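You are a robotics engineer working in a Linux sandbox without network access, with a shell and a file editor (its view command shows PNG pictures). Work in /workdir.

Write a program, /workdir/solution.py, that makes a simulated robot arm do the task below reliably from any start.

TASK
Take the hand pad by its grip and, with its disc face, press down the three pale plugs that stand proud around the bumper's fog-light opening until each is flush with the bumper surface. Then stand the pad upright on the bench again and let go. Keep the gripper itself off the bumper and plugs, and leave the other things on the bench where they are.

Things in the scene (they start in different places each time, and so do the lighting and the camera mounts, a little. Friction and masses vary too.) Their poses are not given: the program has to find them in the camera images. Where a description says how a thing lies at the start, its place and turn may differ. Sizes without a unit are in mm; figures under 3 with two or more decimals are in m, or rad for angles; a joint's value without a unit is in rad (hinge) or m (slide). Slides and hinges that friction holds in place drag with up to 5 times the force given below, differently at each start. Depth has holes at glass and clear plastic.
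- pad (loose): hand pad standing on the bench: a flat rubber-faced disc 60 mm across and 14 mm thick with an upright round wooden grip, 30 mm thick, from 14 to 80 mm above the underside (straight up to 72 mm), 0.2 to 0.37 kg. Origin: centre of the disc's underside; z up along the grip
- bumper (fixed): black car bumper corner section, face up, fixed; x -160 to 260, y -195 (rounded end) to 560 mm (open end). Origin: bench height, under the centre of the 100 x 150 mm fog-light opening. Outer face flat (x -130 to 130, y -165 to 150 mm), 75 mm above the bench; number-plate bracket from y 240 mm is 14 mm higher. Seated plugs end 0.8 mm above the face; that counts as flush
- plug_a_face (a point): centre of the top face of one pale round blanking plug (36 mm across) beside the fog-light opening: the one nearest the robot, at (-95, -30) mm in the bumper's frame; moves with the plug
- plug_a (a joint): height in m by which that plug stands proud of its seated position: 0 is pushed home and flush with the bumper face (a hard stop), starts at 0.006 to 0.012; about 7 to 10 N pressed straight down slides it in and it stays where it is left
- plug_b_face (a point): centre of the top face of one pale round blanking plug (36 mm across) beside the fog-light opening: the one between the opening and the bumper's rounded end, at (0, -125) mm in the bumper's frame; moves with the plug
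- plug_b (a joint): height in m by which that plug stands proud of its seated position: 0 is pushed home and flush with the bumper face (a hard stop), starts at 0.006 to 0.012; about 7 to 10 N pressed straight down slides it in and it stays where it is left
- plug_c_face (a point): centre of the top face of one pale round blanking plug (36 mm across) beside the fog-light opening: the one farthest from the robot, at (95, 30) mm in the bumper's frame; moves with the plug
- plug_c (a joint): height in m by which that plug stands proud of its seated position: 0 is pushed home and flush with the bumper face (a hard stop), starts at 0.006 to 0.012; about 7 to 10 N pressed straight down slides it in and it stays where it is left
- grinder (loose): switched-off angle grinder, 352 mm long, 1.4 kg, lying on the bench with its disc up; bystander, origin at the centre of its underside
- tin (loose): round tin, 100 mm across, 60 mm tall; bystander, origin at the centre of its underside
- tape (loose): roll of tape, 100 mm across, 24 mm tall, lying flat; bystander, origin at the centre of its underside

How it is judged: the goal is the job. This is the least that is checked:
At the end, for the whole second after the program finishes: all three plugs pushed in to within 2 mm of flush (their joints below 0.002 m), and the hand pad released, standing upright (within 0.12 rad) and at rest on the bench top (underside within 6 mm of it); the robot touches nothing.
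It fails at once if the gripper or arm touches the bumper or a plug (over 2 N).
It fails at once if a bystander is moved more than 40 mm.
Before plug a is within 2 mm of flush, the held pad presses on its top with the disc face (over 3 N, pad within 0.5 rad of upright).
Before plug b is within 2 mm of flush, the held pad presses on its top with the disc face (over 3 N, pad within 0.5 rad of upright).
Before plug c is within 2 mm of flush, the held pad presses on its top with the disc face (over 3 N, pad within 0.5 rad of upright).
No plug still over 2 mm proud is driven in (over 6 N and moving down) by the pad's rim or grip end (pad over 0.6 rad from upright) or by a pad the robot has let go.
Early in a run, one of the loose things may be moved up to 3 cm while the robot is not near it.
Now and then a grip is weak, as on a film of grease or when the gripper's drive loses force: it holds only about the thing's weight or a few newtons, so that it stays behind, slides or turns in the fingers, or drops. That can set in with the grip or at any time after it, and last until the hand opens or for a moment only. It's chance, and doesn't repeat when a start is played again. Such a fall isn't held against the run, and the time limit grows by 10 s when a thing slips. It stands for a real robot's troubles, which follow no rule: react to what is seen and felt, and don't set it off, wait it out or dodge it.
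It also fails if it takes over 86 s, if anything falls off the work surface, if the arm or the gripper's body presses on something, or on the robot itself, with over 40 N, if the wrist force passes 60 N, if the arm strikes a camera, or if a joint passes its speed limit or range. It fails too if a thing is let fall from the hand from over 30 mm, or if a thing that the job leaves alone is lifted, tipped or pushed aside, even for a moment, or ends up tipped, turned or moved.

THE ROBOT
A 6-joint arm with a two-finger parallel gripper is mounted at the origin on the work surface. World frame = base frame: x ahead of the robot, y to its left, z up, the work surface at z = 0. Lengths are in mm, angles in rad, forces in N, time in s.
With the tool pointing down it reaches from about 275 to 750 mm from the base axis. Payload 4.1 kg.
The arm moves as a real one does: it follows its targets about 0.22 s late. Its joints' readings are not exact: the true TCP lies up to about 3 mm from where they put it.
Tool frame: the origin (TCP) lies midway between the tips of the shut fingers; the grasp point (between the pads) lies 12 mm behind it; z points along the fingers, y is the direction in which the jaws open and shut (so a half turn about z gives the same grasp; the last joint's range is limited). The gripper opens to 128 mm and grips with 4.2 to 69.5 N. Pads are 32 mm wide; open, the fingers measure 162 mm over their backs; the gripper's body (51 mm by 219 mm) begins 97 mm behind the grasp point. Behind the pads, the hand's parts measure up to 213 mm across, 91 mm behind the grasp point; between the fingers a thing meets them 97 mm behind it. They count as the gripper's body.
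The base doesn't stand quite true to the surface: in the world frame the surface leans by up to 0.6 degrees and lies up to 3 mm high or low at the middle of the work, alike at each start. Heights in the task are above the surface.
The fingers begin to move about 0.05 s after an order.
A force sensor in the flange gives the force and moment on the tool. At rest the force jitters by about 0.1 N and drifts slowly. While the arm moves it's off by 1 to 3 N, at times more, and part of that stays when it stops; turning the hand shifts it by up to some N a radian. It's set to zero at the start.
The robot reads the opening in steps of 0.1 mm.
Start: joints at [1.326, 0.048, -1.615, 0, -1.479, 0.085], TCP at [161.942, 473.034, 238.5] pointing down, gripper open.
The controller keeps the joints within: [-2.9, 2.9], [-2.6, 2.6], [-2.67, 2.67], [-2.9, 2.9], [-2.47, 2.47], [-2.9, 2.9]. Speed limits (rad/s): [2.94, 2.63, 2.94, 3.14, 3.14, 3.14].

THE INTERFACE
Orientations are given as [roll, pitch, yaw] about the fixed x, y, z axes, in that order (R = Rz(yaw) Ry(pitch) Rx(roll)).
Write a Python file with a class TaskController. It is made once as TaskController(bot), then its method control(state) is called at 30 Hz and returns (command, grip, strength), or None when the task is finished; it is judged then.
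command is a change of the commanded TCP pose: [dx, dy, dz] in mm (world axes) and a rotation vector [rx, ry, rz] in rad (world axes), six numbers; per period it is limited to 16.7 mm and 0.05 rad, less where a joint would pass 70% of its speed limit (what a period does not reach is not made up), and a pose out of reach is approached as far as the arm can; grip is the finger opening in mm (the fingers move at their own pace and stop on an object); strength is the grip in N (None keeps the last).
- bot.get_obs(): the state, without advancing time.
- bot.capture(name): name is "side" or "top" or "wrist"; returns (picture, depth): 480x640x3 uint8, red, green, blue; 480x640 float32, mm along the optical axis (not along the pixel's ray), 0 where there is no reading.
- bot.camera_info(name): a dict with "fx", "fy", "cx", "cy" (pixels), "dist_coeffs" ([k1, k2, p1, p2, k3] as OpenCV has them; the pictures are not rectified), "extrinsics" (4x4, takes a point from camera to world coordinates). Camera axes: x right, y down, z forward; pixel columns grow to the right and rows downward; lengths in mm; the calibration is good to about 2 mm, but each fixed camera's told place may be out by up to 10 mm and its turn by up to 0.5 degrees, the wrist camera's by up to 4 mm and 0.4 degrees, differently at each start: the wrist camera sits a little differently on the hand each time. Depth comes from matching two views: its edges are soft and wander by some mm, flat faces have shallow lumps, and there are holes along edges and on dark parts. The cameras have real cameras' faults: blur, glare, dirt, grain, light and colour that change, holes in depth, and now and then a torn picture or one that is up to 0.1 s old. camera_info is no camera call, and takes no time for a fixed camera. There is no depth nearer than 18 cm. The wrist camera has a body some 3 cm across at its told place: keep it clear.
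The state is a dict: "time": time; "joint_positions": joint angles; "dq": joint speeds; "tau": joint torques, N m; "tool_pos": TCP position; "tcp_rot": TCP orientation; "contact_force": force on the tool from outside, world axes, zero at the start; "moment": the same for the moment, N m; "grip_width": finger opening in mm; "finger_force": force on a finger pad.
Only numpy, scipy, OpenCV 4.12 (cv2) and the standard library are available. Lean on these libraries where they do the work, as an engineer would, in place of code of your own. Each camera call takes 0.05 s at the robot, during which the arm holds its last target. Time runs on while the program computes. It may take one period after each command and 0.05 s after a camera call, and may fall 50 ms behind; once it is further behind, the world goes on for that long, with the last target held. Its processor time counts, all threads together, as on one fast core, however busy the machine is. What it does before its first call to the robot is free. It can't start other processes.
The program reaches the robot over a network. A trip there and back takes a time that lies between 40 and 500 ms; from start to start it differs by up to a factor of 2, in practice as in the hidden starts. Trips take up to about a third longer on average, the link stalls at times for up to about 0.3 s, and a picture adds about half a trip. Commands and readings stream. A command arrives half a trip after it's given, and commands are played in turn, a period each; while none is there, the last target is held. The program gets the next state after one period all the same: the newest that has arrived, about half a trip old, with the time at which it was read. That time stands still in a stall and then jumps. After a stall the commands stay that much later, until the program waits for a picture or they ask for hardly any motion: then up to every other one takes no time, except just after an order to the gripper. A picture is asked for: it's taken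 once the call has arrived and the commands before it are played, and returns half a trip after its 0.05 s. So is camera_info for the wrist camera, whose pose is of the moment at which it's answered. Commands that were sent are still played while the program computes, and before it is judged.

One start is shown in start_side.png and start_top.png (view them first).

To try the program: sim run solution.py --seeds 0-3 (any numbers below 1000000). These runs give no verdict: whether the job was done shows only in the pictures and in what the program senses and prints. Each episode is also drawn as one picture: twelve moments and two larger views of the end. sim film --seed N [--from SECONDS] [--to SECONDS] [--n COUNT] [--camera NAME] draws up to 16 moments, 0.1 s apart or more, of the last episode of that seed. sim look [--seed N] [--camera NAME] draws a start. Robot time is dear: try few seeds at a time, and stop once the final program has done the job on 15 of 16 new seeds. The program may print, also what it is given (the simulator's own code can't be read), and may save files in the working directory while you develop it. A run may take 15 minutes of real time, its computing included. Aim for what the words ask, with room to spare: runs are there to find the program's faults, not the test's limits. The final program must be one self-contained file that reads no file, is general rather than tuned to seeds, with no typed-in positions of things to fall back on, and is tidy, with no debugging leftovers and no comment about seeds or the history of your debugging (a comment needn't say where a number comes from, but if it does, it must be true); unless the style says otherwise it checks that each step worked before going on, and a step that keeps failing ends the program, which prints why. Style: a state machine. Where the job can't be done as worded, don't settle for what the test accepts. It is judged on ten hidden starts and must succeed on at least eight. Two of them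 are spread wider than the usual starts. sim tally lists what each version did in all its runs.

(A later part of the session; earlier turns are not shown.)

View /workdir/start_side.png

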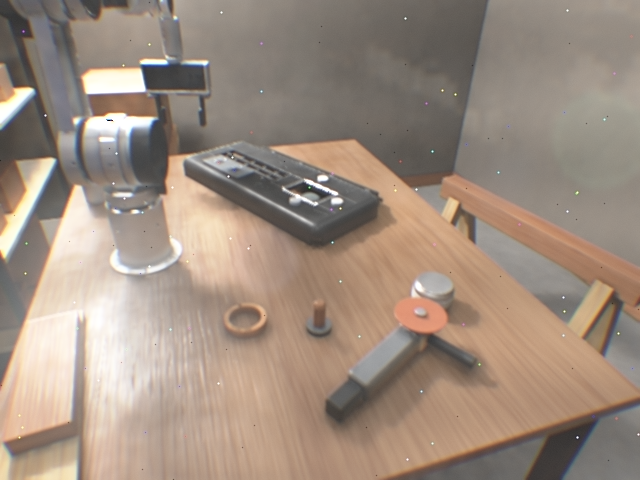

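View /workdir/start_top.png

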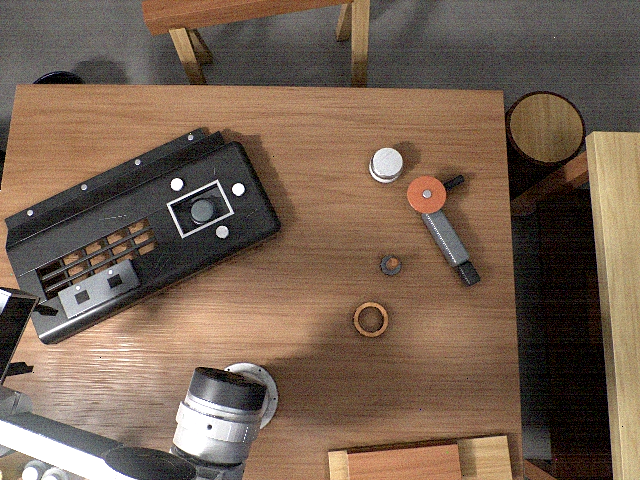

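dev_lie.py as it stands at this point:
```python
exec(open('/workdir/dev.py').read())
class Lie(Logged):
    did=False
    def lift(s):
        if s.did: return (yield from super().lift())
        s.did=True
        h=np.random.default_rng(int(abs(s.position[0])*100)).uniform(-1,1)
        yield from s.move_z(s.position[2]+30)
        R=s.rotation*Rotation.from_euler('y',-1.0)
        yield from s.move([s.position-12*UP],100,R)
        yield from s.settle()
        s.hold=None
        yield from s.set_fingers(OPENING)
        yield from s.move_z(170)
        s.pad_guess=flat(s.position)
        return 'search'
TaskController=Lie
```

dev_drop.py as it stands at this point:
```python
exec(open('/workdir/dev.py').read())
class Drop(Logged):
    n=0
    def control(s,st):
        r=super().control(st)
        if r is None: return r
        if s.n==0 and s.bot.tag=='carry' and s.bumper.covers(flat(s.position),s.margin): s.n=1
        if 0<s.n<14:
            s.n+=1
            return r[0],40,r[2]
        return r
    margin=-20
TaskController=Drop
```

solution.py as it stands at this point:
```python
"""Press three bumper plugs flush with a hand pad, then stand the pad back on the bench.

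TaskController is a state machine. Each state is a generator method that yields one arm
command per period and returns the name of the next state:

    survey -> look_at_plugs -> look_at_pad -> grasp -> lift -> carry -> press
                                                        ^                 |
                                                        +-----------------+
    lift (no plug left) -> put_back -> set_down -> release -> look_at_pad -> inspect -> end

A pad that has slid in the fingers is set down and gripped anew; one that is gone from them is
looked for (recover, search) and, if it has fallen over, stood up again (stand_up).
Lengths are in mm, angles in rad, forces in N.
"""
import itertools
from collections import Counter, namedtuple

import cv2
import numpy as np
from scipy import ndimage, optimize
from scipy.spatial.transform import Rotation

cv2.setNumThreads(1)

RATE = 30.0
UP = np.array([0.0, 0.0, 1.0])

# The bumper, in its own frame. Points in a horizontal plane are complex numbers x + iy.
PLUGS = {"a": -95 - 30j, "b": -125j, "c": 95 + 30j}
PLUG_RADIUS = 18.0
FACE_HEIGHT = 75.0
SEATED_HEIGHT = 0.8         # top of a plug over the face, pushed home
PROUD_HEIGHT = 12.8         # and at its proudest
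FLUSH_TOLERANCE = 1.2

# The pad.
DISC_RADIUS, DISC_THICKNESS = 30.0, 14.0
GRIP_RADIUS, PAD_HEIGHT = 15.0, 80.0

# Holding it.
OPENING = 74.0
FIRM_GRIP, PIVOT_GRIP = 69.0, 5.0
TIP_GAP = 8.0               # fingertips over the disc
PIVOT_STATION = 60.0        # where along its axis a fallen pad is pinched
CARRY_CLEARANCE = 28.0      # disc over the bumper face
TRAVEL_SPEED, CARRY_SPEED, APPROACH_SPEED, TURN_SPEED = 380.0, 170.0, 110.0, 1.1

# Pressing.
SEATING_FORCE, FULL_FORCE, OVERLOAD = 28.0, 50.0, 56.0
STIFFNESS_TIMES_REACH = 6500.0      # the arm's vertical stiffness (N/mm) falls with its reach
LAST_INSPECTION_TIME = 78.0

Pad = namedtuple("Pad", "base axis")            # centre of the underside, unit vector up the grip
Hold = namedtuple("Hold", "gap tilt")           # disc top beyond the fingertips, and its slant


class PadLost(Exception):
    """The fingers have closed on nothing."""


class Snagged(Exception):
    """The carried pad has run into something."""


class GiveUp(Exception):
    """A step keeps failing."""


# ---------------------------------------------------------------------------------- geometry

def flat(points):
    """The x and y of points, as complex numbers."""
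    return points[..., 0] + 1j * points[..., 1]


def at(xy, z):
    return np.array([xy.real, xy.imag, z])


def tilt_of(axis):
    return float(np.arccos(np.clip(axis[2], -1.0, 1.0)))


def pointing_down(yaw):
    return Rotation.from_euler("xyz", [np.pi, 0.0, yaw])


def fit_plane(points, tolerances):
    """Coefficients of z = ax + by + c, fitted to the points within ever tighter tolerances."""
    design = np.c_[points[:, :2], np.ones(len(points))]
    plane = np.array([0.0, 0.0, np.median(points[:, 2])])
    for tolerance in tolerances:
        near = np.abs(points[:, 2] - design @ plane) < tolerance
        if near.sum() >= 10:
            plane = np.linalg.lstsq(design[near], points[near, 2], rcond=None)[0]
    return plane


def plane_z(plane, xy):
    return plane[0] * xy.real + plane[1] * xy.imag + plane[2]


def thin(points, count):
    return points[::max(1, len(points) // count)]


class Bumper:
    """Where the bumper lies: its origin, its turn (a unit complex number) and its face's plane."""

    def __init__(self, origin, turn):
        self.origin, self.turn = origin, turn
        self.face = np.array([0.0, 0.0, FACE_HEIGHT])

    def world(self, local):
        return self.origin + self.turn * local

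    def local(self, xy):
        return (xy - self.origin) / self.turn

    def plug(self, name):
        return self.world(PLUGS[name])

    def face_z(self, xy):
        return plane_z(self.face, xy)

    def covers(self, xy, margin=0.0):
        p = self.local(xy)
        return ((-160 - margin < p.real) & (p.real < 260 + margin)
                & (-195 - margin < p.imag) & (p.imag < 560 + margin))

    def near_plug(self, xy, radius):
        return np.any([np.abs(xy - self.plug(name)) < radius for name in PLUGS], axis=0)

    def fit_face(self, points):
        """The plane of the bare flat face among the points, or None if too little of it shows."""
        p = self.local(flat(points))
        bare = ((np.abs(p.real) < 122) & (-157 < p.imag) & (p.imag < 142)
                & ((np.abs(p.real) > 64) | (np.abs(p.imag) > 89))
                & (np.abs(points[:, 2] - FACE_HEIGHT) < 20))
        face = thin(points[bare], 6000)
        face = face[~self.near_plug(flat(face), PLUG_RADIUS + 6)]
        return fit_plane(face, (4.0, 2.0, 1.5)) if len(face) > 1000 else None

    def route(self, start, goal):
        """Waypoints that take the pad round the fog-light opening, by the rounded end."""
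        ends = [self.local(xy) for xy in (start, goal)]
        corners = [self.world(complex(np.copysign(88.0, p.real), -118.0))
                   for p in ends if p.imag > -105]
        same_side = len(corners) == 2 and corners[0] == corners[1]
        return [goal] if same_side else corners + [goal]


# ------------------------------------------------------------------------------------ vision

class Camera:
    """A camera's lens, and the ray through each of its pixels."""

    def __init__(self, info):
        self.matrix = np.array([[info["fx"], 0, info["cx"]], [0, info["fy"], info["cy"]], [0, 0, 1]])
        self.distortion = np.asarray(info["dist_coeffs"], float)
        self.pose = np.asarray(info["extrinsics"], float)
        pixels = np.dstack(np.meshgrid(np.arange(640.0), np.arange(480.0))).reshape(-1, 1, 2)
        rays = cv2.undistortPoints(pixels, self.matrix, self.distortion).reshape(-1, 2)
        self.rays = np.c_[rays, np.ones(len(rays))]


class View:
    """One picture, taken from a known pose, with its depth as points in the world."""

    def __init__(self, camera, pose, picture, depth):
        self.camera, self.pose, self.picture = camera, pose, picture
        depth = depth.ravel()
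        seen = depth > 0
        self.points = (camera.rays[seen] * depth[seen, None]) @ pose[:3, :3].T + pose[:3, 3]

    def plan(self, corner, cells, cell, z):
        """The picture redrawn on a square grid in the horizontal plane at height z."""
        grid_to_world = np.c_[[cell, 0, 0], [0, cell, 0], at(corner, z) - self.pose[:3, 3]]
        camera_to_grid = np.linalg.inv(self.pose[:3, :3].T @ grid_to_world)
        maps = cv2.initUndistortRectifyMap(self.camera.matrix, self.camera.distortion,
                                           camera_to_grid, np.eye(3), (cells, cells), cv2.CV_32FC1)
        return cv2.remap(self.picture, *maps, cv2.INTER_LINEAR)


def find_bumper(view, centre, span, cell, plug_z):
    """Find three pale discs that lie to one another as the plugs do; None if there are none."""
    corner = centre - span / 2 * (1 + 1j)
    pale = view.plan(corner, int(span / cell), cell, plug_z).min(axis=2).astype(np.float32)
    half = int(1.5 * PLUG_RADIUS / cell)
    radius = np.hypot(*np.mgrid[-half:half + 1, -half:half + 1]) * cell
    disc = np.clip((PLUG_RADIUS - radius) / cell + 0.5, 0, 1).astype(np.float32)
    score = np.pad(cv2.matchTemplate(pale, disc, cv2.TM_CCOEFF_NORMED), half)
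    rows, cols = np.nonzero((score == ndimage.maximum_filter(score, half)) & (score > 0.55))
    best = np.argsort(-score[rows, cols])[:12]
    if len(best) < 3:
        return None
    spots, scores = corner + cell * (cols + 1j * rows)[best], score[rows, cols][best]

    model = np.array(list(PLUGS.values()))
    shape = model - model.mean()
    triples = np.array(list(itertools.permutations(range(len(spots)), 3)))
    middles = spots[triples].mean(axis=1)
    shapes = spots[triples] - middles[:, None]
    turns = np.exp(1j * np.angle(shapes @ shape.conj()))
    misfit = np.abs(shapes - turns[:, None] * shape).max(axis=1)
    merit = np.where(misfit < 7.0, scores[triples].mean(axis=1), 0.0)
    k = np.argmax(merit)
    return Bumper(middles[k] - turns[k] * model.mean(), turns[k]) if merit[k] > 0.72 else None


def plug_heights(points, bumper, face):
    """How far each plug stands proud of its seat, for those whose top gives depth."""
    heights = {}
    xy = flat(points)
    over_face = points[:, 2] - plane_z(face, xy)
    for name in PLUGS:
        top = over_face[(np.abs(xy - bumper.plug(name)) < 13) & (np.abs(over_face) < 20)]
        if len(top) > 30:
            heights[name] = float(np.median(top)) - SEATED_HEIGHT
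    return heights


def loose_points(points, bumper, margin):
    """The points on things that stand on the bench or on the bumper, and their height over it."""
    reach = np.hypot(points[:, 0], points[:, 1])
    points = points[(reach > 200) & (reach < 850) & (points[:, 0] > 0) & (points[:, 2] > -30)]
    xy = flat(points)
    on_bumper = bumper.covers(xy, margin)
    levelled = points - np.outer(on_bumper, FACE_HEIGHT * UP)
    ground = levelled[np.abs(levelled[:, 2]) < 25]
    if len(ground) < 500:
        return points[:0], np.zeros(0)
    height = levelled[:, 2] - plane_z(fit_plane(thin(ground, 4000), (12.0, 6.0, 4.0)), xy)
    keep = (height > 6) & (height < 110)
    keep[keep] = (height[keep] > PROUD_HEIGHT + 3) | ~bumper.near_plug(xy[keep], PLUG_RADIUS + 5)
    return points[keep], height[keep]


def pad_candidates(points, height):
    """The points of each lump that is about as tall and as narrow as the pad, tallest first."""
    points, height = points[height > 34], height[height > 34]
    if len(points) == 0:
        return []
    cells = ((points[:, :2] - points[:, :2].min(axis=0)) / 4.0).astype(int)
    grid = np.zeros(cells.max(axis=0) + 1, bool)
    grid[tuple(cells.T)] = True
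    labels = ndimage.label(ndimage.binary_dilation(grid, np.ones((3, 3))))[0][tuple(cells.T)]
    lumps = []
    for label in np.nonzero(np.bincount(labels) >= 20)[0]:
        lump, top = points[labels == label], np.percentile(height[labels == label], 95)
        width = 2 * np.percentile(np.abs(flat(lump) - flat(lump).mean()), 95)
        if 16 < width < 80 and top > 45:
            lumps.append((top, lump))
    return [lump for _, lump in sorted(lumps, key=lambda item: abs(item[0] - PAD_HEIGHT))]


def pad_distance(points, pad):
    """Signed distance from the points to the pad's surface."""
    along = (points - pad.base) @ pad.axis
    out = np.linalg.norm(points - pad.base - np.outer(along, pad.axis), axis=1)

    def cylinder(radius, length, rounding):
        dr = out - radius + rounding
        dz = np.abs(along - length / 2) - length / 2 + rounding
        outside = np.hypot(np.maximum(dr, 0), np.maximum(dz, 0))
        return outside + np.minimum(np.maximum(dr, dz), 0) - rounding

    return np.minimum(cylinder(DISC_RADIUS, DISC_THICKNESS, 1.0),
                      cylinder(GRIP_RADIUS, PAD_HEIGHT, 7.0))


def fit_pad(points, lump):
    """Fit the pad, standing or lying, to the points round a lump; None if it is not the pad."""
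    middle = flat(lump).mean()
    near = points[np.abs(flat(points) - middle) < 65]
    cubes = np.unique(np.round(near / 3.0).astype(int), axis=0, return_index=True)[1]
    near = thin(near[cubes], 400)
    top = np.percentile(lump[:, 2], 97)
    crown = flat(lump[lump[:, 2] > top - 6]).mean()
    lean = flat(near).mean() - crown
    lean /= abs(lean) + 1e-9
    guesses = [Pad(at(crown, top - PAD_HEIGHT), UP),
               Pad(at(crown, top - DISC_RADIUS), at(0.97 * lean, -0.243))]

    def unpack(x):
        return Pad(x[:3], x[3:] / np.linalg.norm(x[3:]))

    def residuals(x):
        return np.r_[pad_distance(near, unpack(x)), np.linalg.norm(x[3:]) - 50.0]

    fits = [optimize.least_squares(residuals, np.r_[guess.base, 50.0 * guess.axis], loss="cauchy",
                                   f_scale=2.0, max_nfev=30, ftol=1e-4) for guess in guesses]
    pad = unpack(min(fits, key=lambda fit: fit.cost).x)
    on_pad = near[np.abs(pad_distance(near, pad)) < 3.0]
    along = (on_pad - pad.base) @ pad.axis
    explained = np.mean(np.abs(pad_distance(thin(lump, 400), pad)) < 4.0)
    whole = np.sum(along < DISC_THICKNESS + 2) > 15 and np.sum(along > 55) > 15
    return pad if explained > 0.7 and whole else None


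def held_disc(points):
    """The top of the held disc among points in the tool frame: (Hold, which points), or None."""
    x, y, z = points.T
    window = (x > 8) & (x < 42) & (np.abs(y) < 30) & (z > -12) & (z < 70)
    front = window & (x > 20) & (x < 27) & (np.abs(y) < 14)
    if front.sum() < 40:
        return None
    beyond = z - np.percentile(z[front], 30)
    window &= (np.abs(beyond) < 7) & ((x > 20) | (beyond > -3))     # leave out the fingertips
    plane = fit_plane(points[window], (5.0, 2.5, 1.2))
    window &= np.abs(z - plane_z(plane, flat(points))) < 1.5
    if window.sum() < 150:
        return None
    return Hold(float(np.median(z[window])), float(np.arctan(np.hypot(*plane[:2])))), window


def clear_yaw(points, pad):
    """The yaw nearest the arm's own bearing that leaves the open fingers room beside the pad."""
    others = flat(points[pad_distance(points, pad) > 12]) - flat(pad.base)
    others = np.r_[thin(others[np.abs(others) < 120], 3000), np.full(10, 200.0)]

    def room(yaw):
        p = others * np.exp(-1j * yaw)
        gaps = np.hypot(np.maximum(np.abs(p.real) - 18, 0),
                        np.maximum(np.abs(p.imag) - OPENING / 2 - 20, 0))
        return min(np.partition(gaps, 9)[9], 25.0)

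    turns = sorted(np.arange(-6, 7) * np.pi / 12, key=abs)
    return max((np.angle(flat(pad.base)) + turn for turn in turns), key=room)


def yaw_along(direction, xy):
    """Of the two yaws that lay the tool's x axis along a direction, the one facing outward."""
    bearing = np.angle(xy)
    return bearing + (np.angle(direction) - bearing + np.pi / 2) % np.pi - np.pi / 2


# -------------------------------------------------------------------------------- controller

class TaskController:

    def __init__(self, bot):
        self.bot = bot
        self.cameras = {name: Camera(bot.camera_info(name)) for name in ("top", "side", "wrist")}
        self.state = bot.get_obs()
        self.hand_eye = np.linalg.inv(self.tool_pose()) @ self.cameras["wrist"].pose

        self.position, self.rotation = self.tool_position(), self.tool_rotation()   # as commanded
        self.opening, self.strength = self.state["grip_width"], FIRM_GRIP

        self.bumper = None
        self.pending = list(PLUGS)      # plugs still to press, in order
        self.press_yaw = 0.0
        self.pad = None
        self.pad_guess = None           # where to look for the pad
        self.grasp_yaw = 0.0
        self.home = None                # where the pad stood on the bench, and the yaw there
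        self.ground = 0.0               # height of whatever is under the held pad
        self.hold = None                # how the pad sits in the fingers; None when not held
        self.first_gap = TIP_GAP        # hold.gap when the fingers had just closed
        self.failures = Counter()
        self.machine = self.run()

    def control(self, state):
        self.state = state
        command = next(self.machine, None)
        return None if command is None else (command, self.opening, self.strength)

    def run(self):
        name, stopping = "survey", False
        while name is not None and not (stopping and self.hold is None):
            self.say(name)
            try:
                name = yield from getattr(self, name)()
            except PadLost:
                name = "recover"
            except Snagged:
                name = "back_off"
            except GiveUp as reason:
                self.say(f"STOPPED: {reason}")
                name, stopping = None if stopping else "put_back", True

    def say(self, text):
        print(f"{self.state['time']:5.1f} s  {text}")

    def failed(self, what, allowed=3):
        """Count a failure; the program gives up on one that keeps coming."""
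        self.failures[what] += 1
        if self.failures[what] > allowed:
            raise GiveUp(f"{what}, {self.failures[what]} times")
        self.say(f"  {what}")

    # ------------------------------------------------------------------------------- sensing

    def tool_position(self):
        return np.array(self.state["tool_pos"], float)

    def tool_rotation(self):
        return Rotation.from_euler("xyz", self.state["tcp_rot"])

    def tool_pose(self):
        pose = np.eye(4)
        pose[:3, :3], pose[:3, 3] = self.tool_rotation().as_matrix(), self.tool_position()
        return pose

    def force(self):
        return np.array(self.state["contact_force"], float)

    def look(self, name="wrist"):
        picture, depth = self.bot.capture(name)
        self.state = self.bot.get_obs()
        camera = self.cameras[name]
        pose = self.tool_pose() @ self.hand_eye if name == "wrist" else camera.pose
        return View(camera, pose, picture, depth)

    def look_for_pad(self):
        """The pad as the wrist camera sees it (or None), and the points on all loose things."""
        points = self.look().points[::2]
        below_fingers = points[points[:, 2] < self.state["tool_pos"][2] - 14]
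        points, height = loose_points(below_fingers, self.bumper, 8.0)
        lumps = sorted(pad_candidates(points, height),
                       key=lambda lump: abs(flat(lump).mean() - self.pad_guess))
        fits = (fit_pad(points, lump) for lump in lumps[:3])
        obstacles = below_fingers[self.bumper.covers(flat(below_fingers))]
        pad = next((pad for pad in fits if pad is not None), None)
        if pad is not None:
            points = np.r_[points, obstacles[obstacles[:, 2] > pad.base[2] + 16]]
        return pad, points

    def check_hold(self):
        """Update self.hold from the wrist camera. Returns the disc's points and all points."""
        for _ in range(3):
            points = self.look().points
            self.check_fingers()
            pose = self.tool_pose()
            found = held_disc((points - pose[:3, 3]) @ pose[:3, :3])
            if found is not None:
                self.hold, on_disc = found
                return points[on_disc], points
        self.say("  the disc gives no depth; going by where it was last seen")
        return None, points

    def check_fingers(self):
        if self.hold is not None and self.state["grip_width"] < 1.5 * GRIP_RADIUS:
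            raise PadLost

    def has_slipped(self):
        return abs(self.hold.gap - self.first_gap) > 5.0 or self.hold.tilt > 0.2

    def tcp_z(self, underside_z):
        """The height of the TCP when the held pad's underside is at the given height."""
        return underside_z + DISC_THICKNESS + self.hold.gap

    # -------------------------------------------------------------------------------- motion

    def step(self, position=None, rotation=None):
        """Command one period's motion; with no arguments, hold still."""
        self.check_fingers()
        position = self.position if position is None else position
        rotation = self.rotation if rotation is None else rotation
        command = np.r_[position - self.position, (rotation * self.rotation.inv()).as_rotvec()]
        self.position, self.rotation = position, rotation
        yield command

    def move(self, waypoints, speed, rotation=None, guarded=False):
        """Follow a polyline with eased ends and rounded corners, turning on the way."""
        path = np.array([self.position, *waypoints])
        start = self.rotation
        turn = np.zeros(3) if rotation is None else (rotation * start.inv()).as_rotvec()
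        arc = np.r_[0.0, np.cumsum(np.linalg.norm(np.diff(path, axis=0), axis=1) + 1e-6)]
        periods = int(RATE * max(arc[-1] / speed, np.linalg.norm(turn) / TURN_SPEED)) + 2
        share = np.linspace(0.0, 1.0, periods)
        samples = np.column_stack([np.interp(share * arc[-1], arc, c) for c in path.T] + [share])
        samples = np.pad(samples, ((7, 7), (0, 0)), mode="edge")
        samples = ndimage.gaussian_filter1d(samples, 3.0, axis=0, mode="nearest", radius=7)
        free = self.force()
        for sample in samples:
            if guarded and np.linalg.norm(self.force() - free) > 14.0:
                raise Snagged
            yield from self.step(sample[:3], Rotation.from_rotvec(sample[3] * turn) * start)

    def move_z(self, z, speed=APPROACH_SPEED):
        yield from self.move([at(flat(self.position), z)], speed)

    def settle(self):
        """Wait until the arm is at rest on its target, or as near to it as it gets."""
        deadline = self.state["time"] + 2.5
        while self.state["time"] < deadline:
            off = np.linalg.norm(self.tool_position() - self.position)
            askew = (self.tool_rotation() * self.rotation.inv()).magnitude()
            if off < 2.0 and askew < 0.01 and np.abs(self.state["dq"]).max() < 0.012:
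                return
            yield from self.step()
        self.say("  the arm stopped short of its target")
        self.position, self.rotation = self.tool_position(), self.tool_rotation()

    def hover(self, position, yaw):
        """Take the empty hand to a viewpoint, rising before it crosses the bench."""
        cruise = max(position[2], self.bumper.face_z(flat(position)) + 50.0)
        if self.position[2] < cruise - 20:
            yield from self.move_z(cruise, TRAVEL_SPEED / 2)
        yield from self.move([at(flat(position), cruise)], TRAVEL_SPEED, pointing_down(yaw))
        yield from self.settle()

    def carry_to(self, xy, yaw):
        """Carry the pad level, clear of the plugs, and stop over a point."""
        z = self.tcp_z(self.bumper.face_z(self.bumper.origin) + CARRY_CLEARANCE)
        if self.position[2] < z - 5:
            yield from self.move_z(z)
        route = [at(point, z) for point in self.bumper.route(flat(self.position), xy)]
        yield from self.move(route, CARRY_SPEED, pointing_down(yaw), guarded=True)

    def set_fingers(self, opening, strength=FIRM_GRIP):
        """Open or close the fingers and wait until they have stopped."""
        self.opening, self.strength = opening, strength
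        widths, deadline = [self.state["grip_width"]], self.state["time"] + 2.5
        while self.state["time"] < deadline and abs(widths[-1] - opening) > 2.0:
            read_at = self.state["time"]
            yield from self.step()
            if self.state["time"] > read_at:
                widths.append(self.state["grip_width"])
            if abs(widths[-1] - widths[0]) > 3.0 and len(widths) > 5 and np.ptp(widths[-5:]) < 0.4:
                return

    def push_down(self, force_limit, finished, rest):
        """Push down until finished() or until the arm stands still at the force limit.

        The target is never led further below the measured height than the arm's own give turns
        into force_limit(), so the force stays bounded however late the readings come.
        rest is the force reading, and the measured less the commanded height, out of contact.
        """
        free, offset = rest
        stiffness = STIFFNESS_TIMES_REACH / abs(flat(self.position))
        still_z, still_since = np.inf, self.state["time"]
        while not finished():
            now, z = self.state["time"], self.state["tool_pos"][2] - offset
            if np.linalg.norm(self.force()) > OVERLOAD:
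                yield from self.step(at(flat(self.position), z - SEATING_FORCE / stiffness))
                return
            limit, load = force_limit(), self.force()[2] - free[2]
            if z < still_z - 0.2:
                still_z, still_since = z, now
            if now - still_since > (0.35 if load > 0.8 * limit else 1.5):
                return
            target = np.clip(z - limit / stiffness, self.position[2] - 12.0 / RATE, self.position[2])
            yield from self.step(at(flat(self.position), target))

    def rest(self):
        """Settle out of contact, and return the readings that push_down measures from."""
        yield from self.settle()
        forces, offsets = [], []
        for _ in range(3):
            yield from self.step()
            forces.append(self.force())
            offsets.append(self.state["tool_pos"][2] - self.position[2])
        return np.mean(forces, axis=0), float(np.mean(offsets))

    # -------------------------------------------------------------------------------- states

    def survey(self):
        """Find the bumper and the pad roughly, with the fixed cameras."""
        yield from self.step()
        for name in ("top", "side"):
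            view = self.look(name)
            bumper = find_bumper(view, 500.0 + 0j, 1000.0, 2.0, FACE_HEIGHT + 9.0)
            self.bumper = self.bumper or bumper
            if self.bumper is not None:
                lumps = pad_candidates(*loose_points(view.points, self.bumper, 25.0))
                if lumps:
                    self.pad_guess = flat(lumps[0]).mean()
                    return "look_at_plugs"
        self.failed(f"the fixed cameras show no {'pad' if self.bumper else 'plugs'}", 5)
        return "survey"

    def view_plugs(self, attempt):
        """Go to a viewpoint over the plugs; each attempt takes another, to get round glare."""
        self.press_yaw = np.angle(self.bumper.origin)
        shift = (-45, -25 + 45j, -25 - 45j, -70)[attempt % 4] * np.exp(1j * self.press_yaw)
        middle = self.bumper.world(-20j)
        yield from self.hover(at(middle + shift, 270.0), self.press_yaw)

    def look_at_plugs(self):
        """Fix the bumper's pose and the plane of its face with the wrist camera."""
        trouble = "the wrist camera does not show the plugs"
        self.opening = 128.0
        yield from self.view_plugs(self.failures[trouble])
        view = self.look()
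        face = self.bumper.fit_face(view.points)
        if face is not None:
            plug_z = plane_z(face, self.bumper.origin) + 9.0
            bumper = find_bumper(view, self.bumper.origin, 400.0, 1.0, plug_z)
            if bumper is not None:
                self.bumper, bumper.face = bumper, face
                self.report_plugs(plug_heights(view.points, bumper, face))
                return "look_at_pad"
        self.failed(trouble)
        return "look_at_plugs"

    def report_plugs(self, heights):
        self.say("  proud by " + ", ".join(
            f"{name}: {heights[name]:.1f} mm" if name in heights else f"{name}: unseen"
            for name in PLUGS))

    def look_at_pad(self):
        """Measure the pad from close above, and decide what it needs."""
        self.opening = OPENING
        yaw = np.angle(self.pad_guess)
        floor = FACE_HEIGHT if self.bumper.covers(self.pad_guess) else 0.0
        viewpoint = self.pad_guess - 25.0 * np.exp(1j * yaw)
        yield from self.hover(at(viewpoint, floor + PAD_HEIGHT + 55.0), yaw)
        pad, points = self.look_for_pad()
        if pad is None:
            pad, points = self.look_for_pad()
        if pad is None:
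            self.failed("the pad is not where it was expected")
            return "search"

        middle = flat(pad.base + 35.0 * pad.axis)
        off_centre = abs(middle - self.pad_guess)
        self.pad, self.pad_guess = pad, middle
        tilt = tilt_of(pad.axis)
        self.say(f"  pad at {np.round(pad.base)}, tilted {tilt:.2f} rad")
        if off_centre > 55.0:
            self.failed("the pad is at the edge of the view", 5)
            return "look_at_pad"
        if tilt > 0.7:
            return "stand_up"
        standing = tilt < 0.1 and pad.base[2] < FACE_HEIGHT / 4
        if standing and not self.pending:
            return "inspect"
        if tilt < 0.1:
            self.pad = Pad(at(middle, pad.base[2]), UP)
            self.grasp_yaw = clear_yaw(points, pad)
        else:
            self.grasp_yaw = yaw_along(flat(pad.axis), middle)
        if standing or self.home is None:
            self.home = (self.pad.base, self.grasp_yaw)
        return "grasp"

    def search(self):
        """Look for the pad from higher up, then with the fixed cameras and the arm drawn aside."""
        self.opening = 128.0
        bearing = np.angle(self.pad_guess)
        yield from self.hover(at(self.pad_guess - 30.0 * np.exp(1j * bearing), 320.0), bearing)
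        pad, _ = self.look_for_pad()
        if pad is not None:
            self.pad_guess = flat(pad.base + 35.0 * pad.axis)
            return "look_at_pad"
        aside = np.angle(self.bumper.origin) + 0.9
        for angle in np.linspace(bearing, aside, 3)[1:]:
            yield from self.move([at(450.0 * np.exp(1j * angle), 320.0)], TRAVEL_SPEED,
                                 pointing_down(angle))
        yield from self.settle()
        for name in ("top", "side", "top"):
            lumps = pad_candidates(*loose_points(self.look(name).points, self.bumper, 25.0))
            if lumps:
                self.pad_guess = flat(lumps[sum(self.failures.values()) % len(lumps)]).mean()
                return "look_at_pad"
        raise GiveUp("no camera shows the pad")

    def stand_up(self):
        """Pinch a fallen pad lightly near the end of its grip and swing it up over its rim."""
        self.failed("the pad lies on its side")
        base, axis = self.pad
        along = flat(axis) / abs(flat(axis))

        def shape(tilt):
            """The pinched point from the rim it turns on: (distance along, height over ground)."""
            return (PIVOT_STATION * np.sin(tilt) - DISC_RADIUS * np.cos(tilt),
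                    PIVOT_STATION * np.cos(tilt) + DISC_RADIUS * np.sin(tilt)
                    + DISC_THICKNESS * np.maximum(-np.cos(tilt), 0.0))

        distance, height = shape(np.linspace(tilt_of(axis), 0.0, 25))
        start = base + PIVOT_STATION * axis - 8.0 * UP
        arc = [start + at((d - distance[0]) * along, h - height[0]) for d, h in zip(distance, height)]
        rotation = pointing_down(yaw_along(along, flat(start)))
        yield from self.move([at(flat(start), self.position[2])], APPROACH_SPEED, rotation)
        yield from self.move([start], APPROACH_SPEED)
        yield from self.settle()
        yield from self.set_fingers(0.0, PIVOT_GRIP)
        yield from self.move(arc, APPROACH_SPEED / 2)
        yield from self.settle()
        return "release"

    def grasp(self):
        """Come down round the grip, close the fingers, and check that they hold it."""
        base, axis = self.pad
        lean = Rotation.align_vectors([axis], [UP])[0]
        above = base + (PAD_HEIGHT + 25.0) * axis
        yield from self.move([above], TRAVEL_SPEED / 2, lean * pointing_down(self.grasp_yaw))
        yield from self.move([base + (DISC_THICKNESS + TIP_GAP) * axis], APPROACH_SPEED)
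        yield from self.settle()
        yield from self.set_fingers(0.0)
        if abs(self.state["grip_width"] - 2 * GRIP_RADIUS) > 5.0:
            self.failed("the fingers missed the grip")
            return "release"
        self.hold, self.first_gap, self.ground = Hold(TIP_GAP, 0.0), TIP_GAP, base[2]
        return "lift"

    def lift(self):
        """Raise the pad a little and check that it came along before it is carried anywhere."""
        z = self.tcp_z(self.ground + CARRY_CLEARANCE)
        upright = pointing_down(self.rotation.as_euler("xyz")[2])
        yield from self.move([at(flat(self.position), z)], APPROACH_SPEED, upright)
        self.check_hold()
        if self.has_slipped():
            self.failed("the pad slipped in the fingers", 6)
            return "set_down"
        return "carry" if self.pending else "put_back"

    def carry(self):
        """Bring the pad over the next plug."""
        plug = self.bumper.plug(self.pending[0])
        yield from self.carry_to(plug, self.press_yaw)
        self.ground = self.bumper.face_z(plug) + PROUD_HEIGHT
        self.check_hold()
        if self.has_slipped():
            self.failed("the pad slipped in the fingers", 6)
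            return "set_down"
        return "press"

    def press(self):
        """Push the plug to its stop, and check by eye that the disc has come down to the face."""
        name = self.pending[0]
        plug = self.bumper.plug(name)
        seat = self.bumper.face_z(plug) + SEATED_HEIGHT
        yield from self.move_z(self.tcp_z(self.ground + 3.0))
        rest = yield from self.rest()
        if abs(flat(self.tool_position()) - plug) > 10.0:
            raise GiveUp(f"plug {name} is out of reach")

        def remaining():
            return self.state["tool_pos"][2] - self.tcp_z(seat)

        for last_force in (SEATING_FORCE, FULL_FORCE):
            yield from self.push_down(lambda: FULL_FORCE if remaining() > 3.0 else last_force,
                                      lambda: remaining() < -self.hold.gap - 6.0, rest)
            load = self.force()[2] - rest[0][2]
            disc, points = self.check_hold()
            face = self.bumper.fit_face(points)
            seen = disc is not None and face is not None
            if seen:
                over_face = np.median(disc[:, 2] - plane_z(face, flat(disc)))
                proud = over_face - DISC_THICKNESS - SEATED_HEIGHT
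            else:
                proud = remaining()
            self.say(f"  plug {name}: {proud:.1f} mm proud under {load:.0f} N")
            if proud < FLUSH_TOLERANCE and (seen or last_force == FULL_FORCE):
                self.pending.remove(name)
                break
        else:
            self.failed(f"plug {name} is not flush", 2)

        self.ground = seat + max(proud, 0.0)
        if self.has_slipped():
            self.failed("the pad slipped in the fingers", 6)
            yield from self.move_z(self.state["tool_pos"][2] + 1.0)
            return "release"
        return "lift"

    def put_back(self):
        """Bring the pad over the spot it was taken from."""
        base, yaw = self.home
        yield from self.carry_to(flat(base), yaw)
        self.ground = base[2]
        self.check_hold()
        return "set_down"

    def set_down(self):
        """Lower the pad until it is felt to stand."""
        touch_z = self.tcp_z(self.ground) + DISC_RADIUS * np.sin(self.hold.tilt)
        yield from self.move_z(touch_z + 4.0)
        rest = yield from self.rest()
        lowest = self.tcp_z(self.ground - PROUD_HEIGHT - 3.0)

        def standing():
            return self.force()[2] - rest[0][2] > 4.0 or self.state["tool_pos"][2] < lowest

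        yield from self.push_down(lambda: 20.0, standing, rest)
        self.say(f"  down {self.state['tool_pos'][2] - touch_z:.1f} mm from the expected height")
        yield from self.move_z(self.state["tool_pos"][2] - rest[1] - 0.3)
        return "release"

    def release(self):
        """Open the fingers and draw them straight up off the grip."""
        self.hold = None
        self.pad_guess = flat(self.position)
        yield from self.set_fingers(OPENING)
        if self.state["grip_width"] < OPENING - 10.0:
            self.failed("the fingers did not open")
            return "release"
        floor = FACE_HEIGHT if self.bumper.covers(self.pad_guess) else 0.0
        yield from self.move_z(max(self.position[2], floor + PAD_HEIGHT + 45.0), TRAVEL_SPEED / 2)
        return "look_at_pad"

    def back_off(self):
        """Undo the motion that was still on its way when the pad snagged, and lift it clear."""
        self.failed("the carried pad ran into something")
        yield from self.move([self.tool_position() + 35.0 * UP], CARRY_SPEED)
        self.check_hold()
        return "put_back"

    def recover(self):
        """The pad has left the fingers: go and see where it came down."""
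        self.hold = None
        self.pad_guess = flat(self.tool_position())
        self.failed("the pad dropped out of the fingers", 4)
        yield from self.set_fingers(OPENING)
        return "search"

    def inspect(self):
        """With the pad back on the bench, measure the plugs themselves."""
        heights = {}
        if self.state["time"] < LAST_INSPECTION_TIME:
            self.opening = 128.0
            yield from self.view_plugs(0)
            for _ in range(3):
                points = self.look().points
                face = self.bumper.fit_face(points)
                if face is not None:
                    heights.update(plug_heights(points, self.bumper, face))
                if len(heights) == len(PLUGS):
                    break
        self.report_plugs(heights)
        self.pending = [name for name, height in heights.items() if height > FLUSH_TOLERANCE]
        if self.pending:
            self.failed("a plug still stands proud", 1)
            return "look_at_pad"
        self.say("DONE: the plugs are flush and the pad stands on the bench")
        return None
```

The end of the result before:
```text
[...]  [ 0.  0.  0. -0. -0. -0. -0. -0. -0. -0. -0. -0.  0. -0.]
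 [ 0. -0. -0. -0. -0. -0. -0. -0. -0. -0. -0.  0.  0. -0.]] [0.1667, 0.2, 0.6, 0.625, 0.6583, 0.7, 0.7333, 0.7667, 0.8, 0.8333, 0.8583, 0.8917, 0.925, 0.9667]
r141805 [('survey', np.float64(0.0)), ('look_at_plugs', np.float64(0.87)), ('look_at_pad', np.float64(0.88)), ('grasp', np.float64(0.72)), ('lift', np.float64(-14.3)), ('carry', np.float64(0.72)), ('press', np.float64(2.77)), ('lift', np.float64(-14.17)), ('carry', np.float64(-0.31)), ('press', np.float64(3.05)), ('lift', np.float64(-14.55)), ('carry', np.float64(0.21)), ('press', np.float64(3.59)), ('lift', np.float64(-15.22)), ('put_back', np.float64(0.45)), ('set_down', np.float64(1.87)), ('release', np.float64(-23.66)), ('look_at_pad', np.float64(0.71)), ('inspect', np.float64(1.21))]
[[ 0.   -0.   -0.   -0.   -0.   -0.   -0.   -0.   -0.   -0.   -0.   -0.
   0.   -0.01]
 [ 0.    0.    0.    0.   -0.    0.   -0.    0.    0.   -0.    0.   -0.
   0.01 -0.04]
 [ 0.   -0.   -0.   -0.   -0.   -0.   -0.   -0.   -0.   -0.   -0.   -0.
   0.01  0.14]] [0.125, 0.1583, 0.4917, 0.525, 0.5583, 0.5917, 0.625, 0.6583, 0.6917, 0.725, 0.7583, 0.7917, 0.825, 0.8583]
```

```bash
cd /workdir; python3 - <<'E'
s=open('solution.py').read()
def rep(a,b):
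    global s
    assert s.count(a)==1,(s.count(a),a)
    s=s.replace(a,b)
def between(a,b,new):
    global s
    i=s.index(a);j=s.index(b,i);s=s[:i]+new+s[j:]
rep("""A pad that has slid in the fingers is set down and gripped anew; one that is gone from them is
looked for (recover, search) and, if it has fallen over, stood up again (stand_up).""",
"""A pad that has slid in the fingers is set down and gripped anew (secure); one that is gone from
them is looked for (recover, search) and, if it has fallen over, stood up again (stand_up).""")
rep("""PLUG_RADIUS = 18.0
""","""APPROACH_SIDE = {"a": -1j, "b": -1, "c": -1j}   # where there is flat face beside each plug
PLUG_RADIUS = 18.0
""")
rep("CARRY_CLEARANCE = 28.0      # disc over the bumper face\n","CARRY_CLEARANCE = 20.0      # disc over the bumper face\nSTOP_SHORT = 12.0           # disc's rim from a plug or the bumper, while the hold is checked\n")
rep("SEATING_FORCE, FULL_FORCE, OVERLOAD = 28.0, 50.0, 56.0","TOUCH_FORCE, SEATING_FORCE, STROKE_FORCE, FULL_FORCE, OVERLOAD = 18.0, 28.0, 42.0, 50.0, 56.0")
rep('''class Snagged(Exception):
    """The carried pad has run into something."""''','''class Unsteady(Exception):
    """While the pad is carried, the grip has gone weak or the pad has run into something."""''')
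rep('''    def near_plug(''','''    def is_flat(self, xy, margin):
        """Whether points lie on the flat face, a margin away from its edges and the opening."""
        p = self.local(xy)
        return ((np.abs(p.real) < 130 - margin) & (-165 + margin < p.imag) & (p.imag < 150 - margin)
                & ((np.abs(p.real) > 50 + margin) | (np.abs(p.imag) > 75 + margin)))

    def near_plug(''')
between("        p = self.local(flat(points))\n        bare","        face = thin(points[bare]","        bare = self.is_flat(flat(points), 12.0) & (np.abs(points[:, 2] - FACE_HEIGHT) < 20)\n")
rep('''        return [goal] if same_side else corners + [goal]
''','''        return [goal] if same_side else corners + [goal]

    def doorstep(self, start, goal):
        """The last point on a straight way onto the bumper at which the pad is still clear of it."""
        way = np.linspace(start, goal, 100)
        return way[max(np.argmax(self.covers(way, DISC_RADIUS + STOP_SHORT)) - 1, 0)]
''')
rep("        self.opening, self.strength = self.state[\"grip_width\"], FIRM_GRIP\n","        self.opening, self.strength = self.state[\"grip_width\"], FIRM_GRIP\n        self.z_offset = 0.0             # measured less commanded height, at rest\n")
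rep("        self.first_gap = TIP_GAP        # hold.gap when the fingers had just closed\n","")
rep("""            except Snagged:
                name = "back_off\"""","""            except Unsteady:
                name = "secure\"""")
between("    def has_slipped","    def tcp_z",'''    def grip_is_weak(self):
        return self.state["finger_force"] < 0.5 * FIRM_GRIP

    def hold_is_bad(self):
        """Whether the pad needs gripping anew, going by the last check of the hold."""
        gap, tilt = self.hold
        if abs(gap - TIP_GAP) < 4.0 and tilt < 0.2 and not self.grip_is_weak():
            return False
        self.say(f"  disc moved {gap - TIP_GAP:.0f} mm and {tilt:.2f} rad in the fingers, "
                 f"which grip with {self.state['finger_force']:.0f} N")
        self.failed("the grip did not hold", 5)
        return True

''')
rep("""        free = self.force()
        for sample in samples:
            if guarded and np.linalg.norm(self.force() - free) > 14.0:
                raise Snagged
""","""        free, was_weak = self.force(), self.grip_is_weak()
        for sample in samples:
            weakened = self.grip_is_weak() and not was_weak
            if guarded and (weakened or np.linalg.norm(self.force() - free) > 14.0):
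                raise Unsteady
""")
rep("""        self.position, self.rotation = self.tool_position(), self.tool_rotation()

    def hover""","""        self.position, self.rotation = self.reached(), self.tool_rotation()

    def hover""")
rep("""    def force(self):""",'''    def reached(self):
        """The commanded position that goes with the measured one."""
        return self.tool_position() - self.z_offset * UP

    def force(self):''')
rep("off = np.linalg.norm(self.tool_position() - self.position)","off = np.linalg.norm(self.reached() - self.position)")
between("    def carry_to","    def set_fingers",'''    def carry_along(self, route, yaw):
        """Carry the pad along a route, just clear of the plugs, and check the hold at its end."""
        heights = [self.tcp_z(self.bumper.face_z(xy) + CARRY_CLEARANCE) for xy in route]
        if self.position[2] < heights[0] - 5:
            yield from self.move_z(heights[0])
        waypoints = [at(xy, z) for xy, z in zip(route, heights)]
        yield from self.move(waypoints, CARRY_SPEED, pointing_down(yaw), guarded=True)
        self.check_hold()

''')
between("    def push_down","        stiffness =",'''    def push_down(self, force_limit, finished, free):
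        """Push down until finished() or until the arm stands still at the force limit.

        The target is never led further below the measured height than the arm's own give turns
        into force_limit(), so the force stays bounded however late the readings come.
        free is the vertical force reading out of contact.
        """
''')
rep('now, z = self.state["time"], self.state["tool_pos"][2] - offset','now, z = self.state["time"], self.reached()[2]')
rep("self.force()[2] - free[2]\n            if z","self.force()[2] - free\n            if z")
between("    def rest(self)","    # ----","")
rep("""        self.hold, self.first_gap, self.ground = Hold(TIP_GAP, 0.0), TIP_GAP, base[2]
""","""        self.z_offset = np.clip(self.state["tool_pos"][2] - self.position[2], -0.8, 0.8)
        self.hold, self.ground = Hold(TIP_GAP, 0.0), base[2]
""")
between("        if self.has_slipped():\n            self.failed(\"the pad slipped in the fingers\", 6)\n            return \"set_down\"\n        return \"carry\"","            disc, points = self.check_hold()",'''        if self.hold_is_bad():
            return "set_down"
        return "carry" if self.pending else "put_back"

    def carry(self):
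        """Bring the pad beside the next plug.

        A pad that had slid down would strike the side of the bumper or of the plug, so the hold
        is checked just short of each.
        """
        name = self.pending[0]
        distance = PLUG_RADIUS + DISC_RADIUS + STOP_SHORT
        beside = self.bumper.world(PLUGS[name] + distance * APPROACH_SIDE[name])
        here = flat(self.position)
        route = self.bumper.route(here, beside)
        if not self.bumper.covers(here):
            yield from self.carry_along([self.bumper.doorstep(here, route[0])], self.press_yaw)
            if self.hold_is_bad():
                return "put_back"
        yield from self.carry_along(route, self.press_yaw)
        self.ground = self.bumper.face_z(beside)
        return "set_down" if self.hold_is_bad() else "press"

    def press(self):
        """Push the plug to its stop, and check by eye that the disc has come down to the face."""
        name = self.pending[0]
        plug = self.bumper.plug(name)
        seat = self.bumper.face_z(plug) + SEATED_HEIGHT
        yield from self.move([at(plug, self.position[2])], CARRY_SPEED, guarded=True)
        yield from self.settle()
        if abs(flat(self.tool_position()) - plug) > 10.0:
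            raise GiveUp(f"plug {name} is out of reach")
        free = self.force()[2]

        def remaining():
            return self.state["tool_pos"][2] - self.tcp_z(seat)

        def too_deep():
            return remaining() < -self.hold.gap - 6.0

        for stroke_force, last_force in ((STROKE_FORCE, SEATING_FORCE), (FULL_FORCE, FULL_FORCE)):
            yield from self.push_down(lambda: stroke_force if remaining() > 2.5 else last_force,
                                      too_deep, free)
            load = self.force()[2] - free
''')
rep("""        if self.has_slipped():
            self.failed("the pad slipped in the fingers", 6)
            yield from self.move_z(self.state["tool_pos"][2] + 1.0)
""","""        if self.hold_is_bad():
            yield from self.move_z(self.reached()[2])
""")
rep("""        yield from self.carry_to(flat(base), yaw)
        self.ground = base[2]
        self.check_hold()
""","""        yield from self.carry_along(self.bumper.route(flat(self.position), flat(base)), yaw)
        self.ground = base[2]
""")
between("        rest = yield from self.rest()\n        lowest","        return \"release\"",'''        yield from self.settle()
        free = self.force()[2]
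        lowest = self.tcp_z(self.ground - PROUD_HEIGHT - 3.0)

        def standing():
            return self.force()[2] - free > 4.0 or self.state["tool_pos"][2] < lowest

        yield from self.push_down(lambda: TOUCH_FORCE, standing, free)
        self.say(f"  down, {self.state['tool_pos'][2] - touch_z:.1f} mm from the expected height")
        yield from self.move_z(self.reached()[2] - 0.2)
''')
between("    def back_off","    def recover",'''    def secure(self):
        """Break off the carry, and put the pad down if the hold is no longer good."""
        self.failed("the carry was broken off", 4)
        if not self.grip_is_weak():
            yield from self.move([self.reached()], CARRY_SPEED)
        yield from self.settle()
        self.check_hold()
        if not self.hold_is_bad():
            return "carry" if self.pending else "put_back"
        here = flat(self.position)
        if not self.bumper.is_flat(here, GRIP_RADIUS):
            return "put_back"
        over_plug = any(abs(here - self.bumper.plug(name)) < PLUG_RADIUS + DISC_RADIUS
                        for name in self.pending)
        self.ground = self.bumper.face_z(here) + (PROUD_HEIGHT if over_plug else 0.0)
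        return "set_down"

''')
open('solution.py','w').write(s)
E
cat > dev_lie.py <<'E'
exec(open('/workdir/dev.py').read())
class Lie(Logged):
    did=False
    def grasp(s):
        if not s.did: s.grasp_yaw=np.angle(flat(s.pad.base))-1.3
        return (yield from super().grasp())
    def lift(s):
        if s.did: return (yield from super().lift())
        s.did=True;R0=s.rotation
        yield from s.move_z(s.position[2]+60)
        yield from s.move([s.position],100,s.rotation*Rotation.from_euler('y',1.35))
        yield from s.settle()
        s.hold=None
        yield from s.set_fingers(OPENING)
        yield from s.move([s.position+120*UP],200,R0)
        s.pad_guess=flat(s.position)
        return 'search'
TaskController=Lie
E
sim run dev_lie.py --seeds 2-2; sim run dev_drop.py --seeds 5-5
```

```text
seed 2: stopped at 14.66 s: the arm or the gripper's body pressed on something with over 40 N (arm wrist1 on bumper_c2) (14.66 s, 0.11 s of it while the program computed)
  peaks (forces smoothed over 0.04 s; joint_speed as a share of its limit): {'wrist_N': 9.23, 'joint_speed': 0.39}
  printed:
    id e629
      0.2 s  survey
      0.6 s  look_at_plugs
      4.5 s    proud by a: 7.9 mm, b: 8.8 mm, c: 11.2 mm
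      4.5 s  look_at_pad
      7.5 s    pad at [ 415. -403.    3.], tilted 0.01 rad
      7.5 s  grasp
     11.6 s  lift
seed 2 drawn, picture: /workdir/pics/film_11_2.png
1 run
seed 5: stopped at 20.06 s: the force at the wrist passed 60 N (20.06 s, 0.05 s of it while the program computed)
  peaks (forces smoothed over 0.04 s; joint_speed as a share of its limit): {'wrist_N': 61.71, 'joint_speed': 0.34}
  printed:
    id 03c0
      0.1 s  survey
      0.5 s  look_at_plugs
      4.1 s    proud by a: 9.4 mm, b: 7.5 mm, c: 11.3 mm
      4.1 s  look_at_pad
      6.6 s    pad at [ 497. -245.    1.], tilted 0.01 rad
      6.6 s  grasp
     10.4 s  lift
     11.4 s    hold 8.3 0.07
     11.4 s  carry
     14.9 s    hold 8.2 0.05
     15.9 s  secure
     15.9 s    the carry was broken off
     17.5 s    the disc gives no depth; going by where it was last seen
     17.5 s    hold 8.2 0.05
     17.5 s  carry
     19.3 s    the disc gives no depth; going by where it was last seen
     19.3 s    hold 8.2 0.05
     19.3 s  press
     20.0 s  secure
     20.0 s    the carry was broken off
seed 5 drawn, picture: /workdir/pics/film_12_5.png
1 run
```

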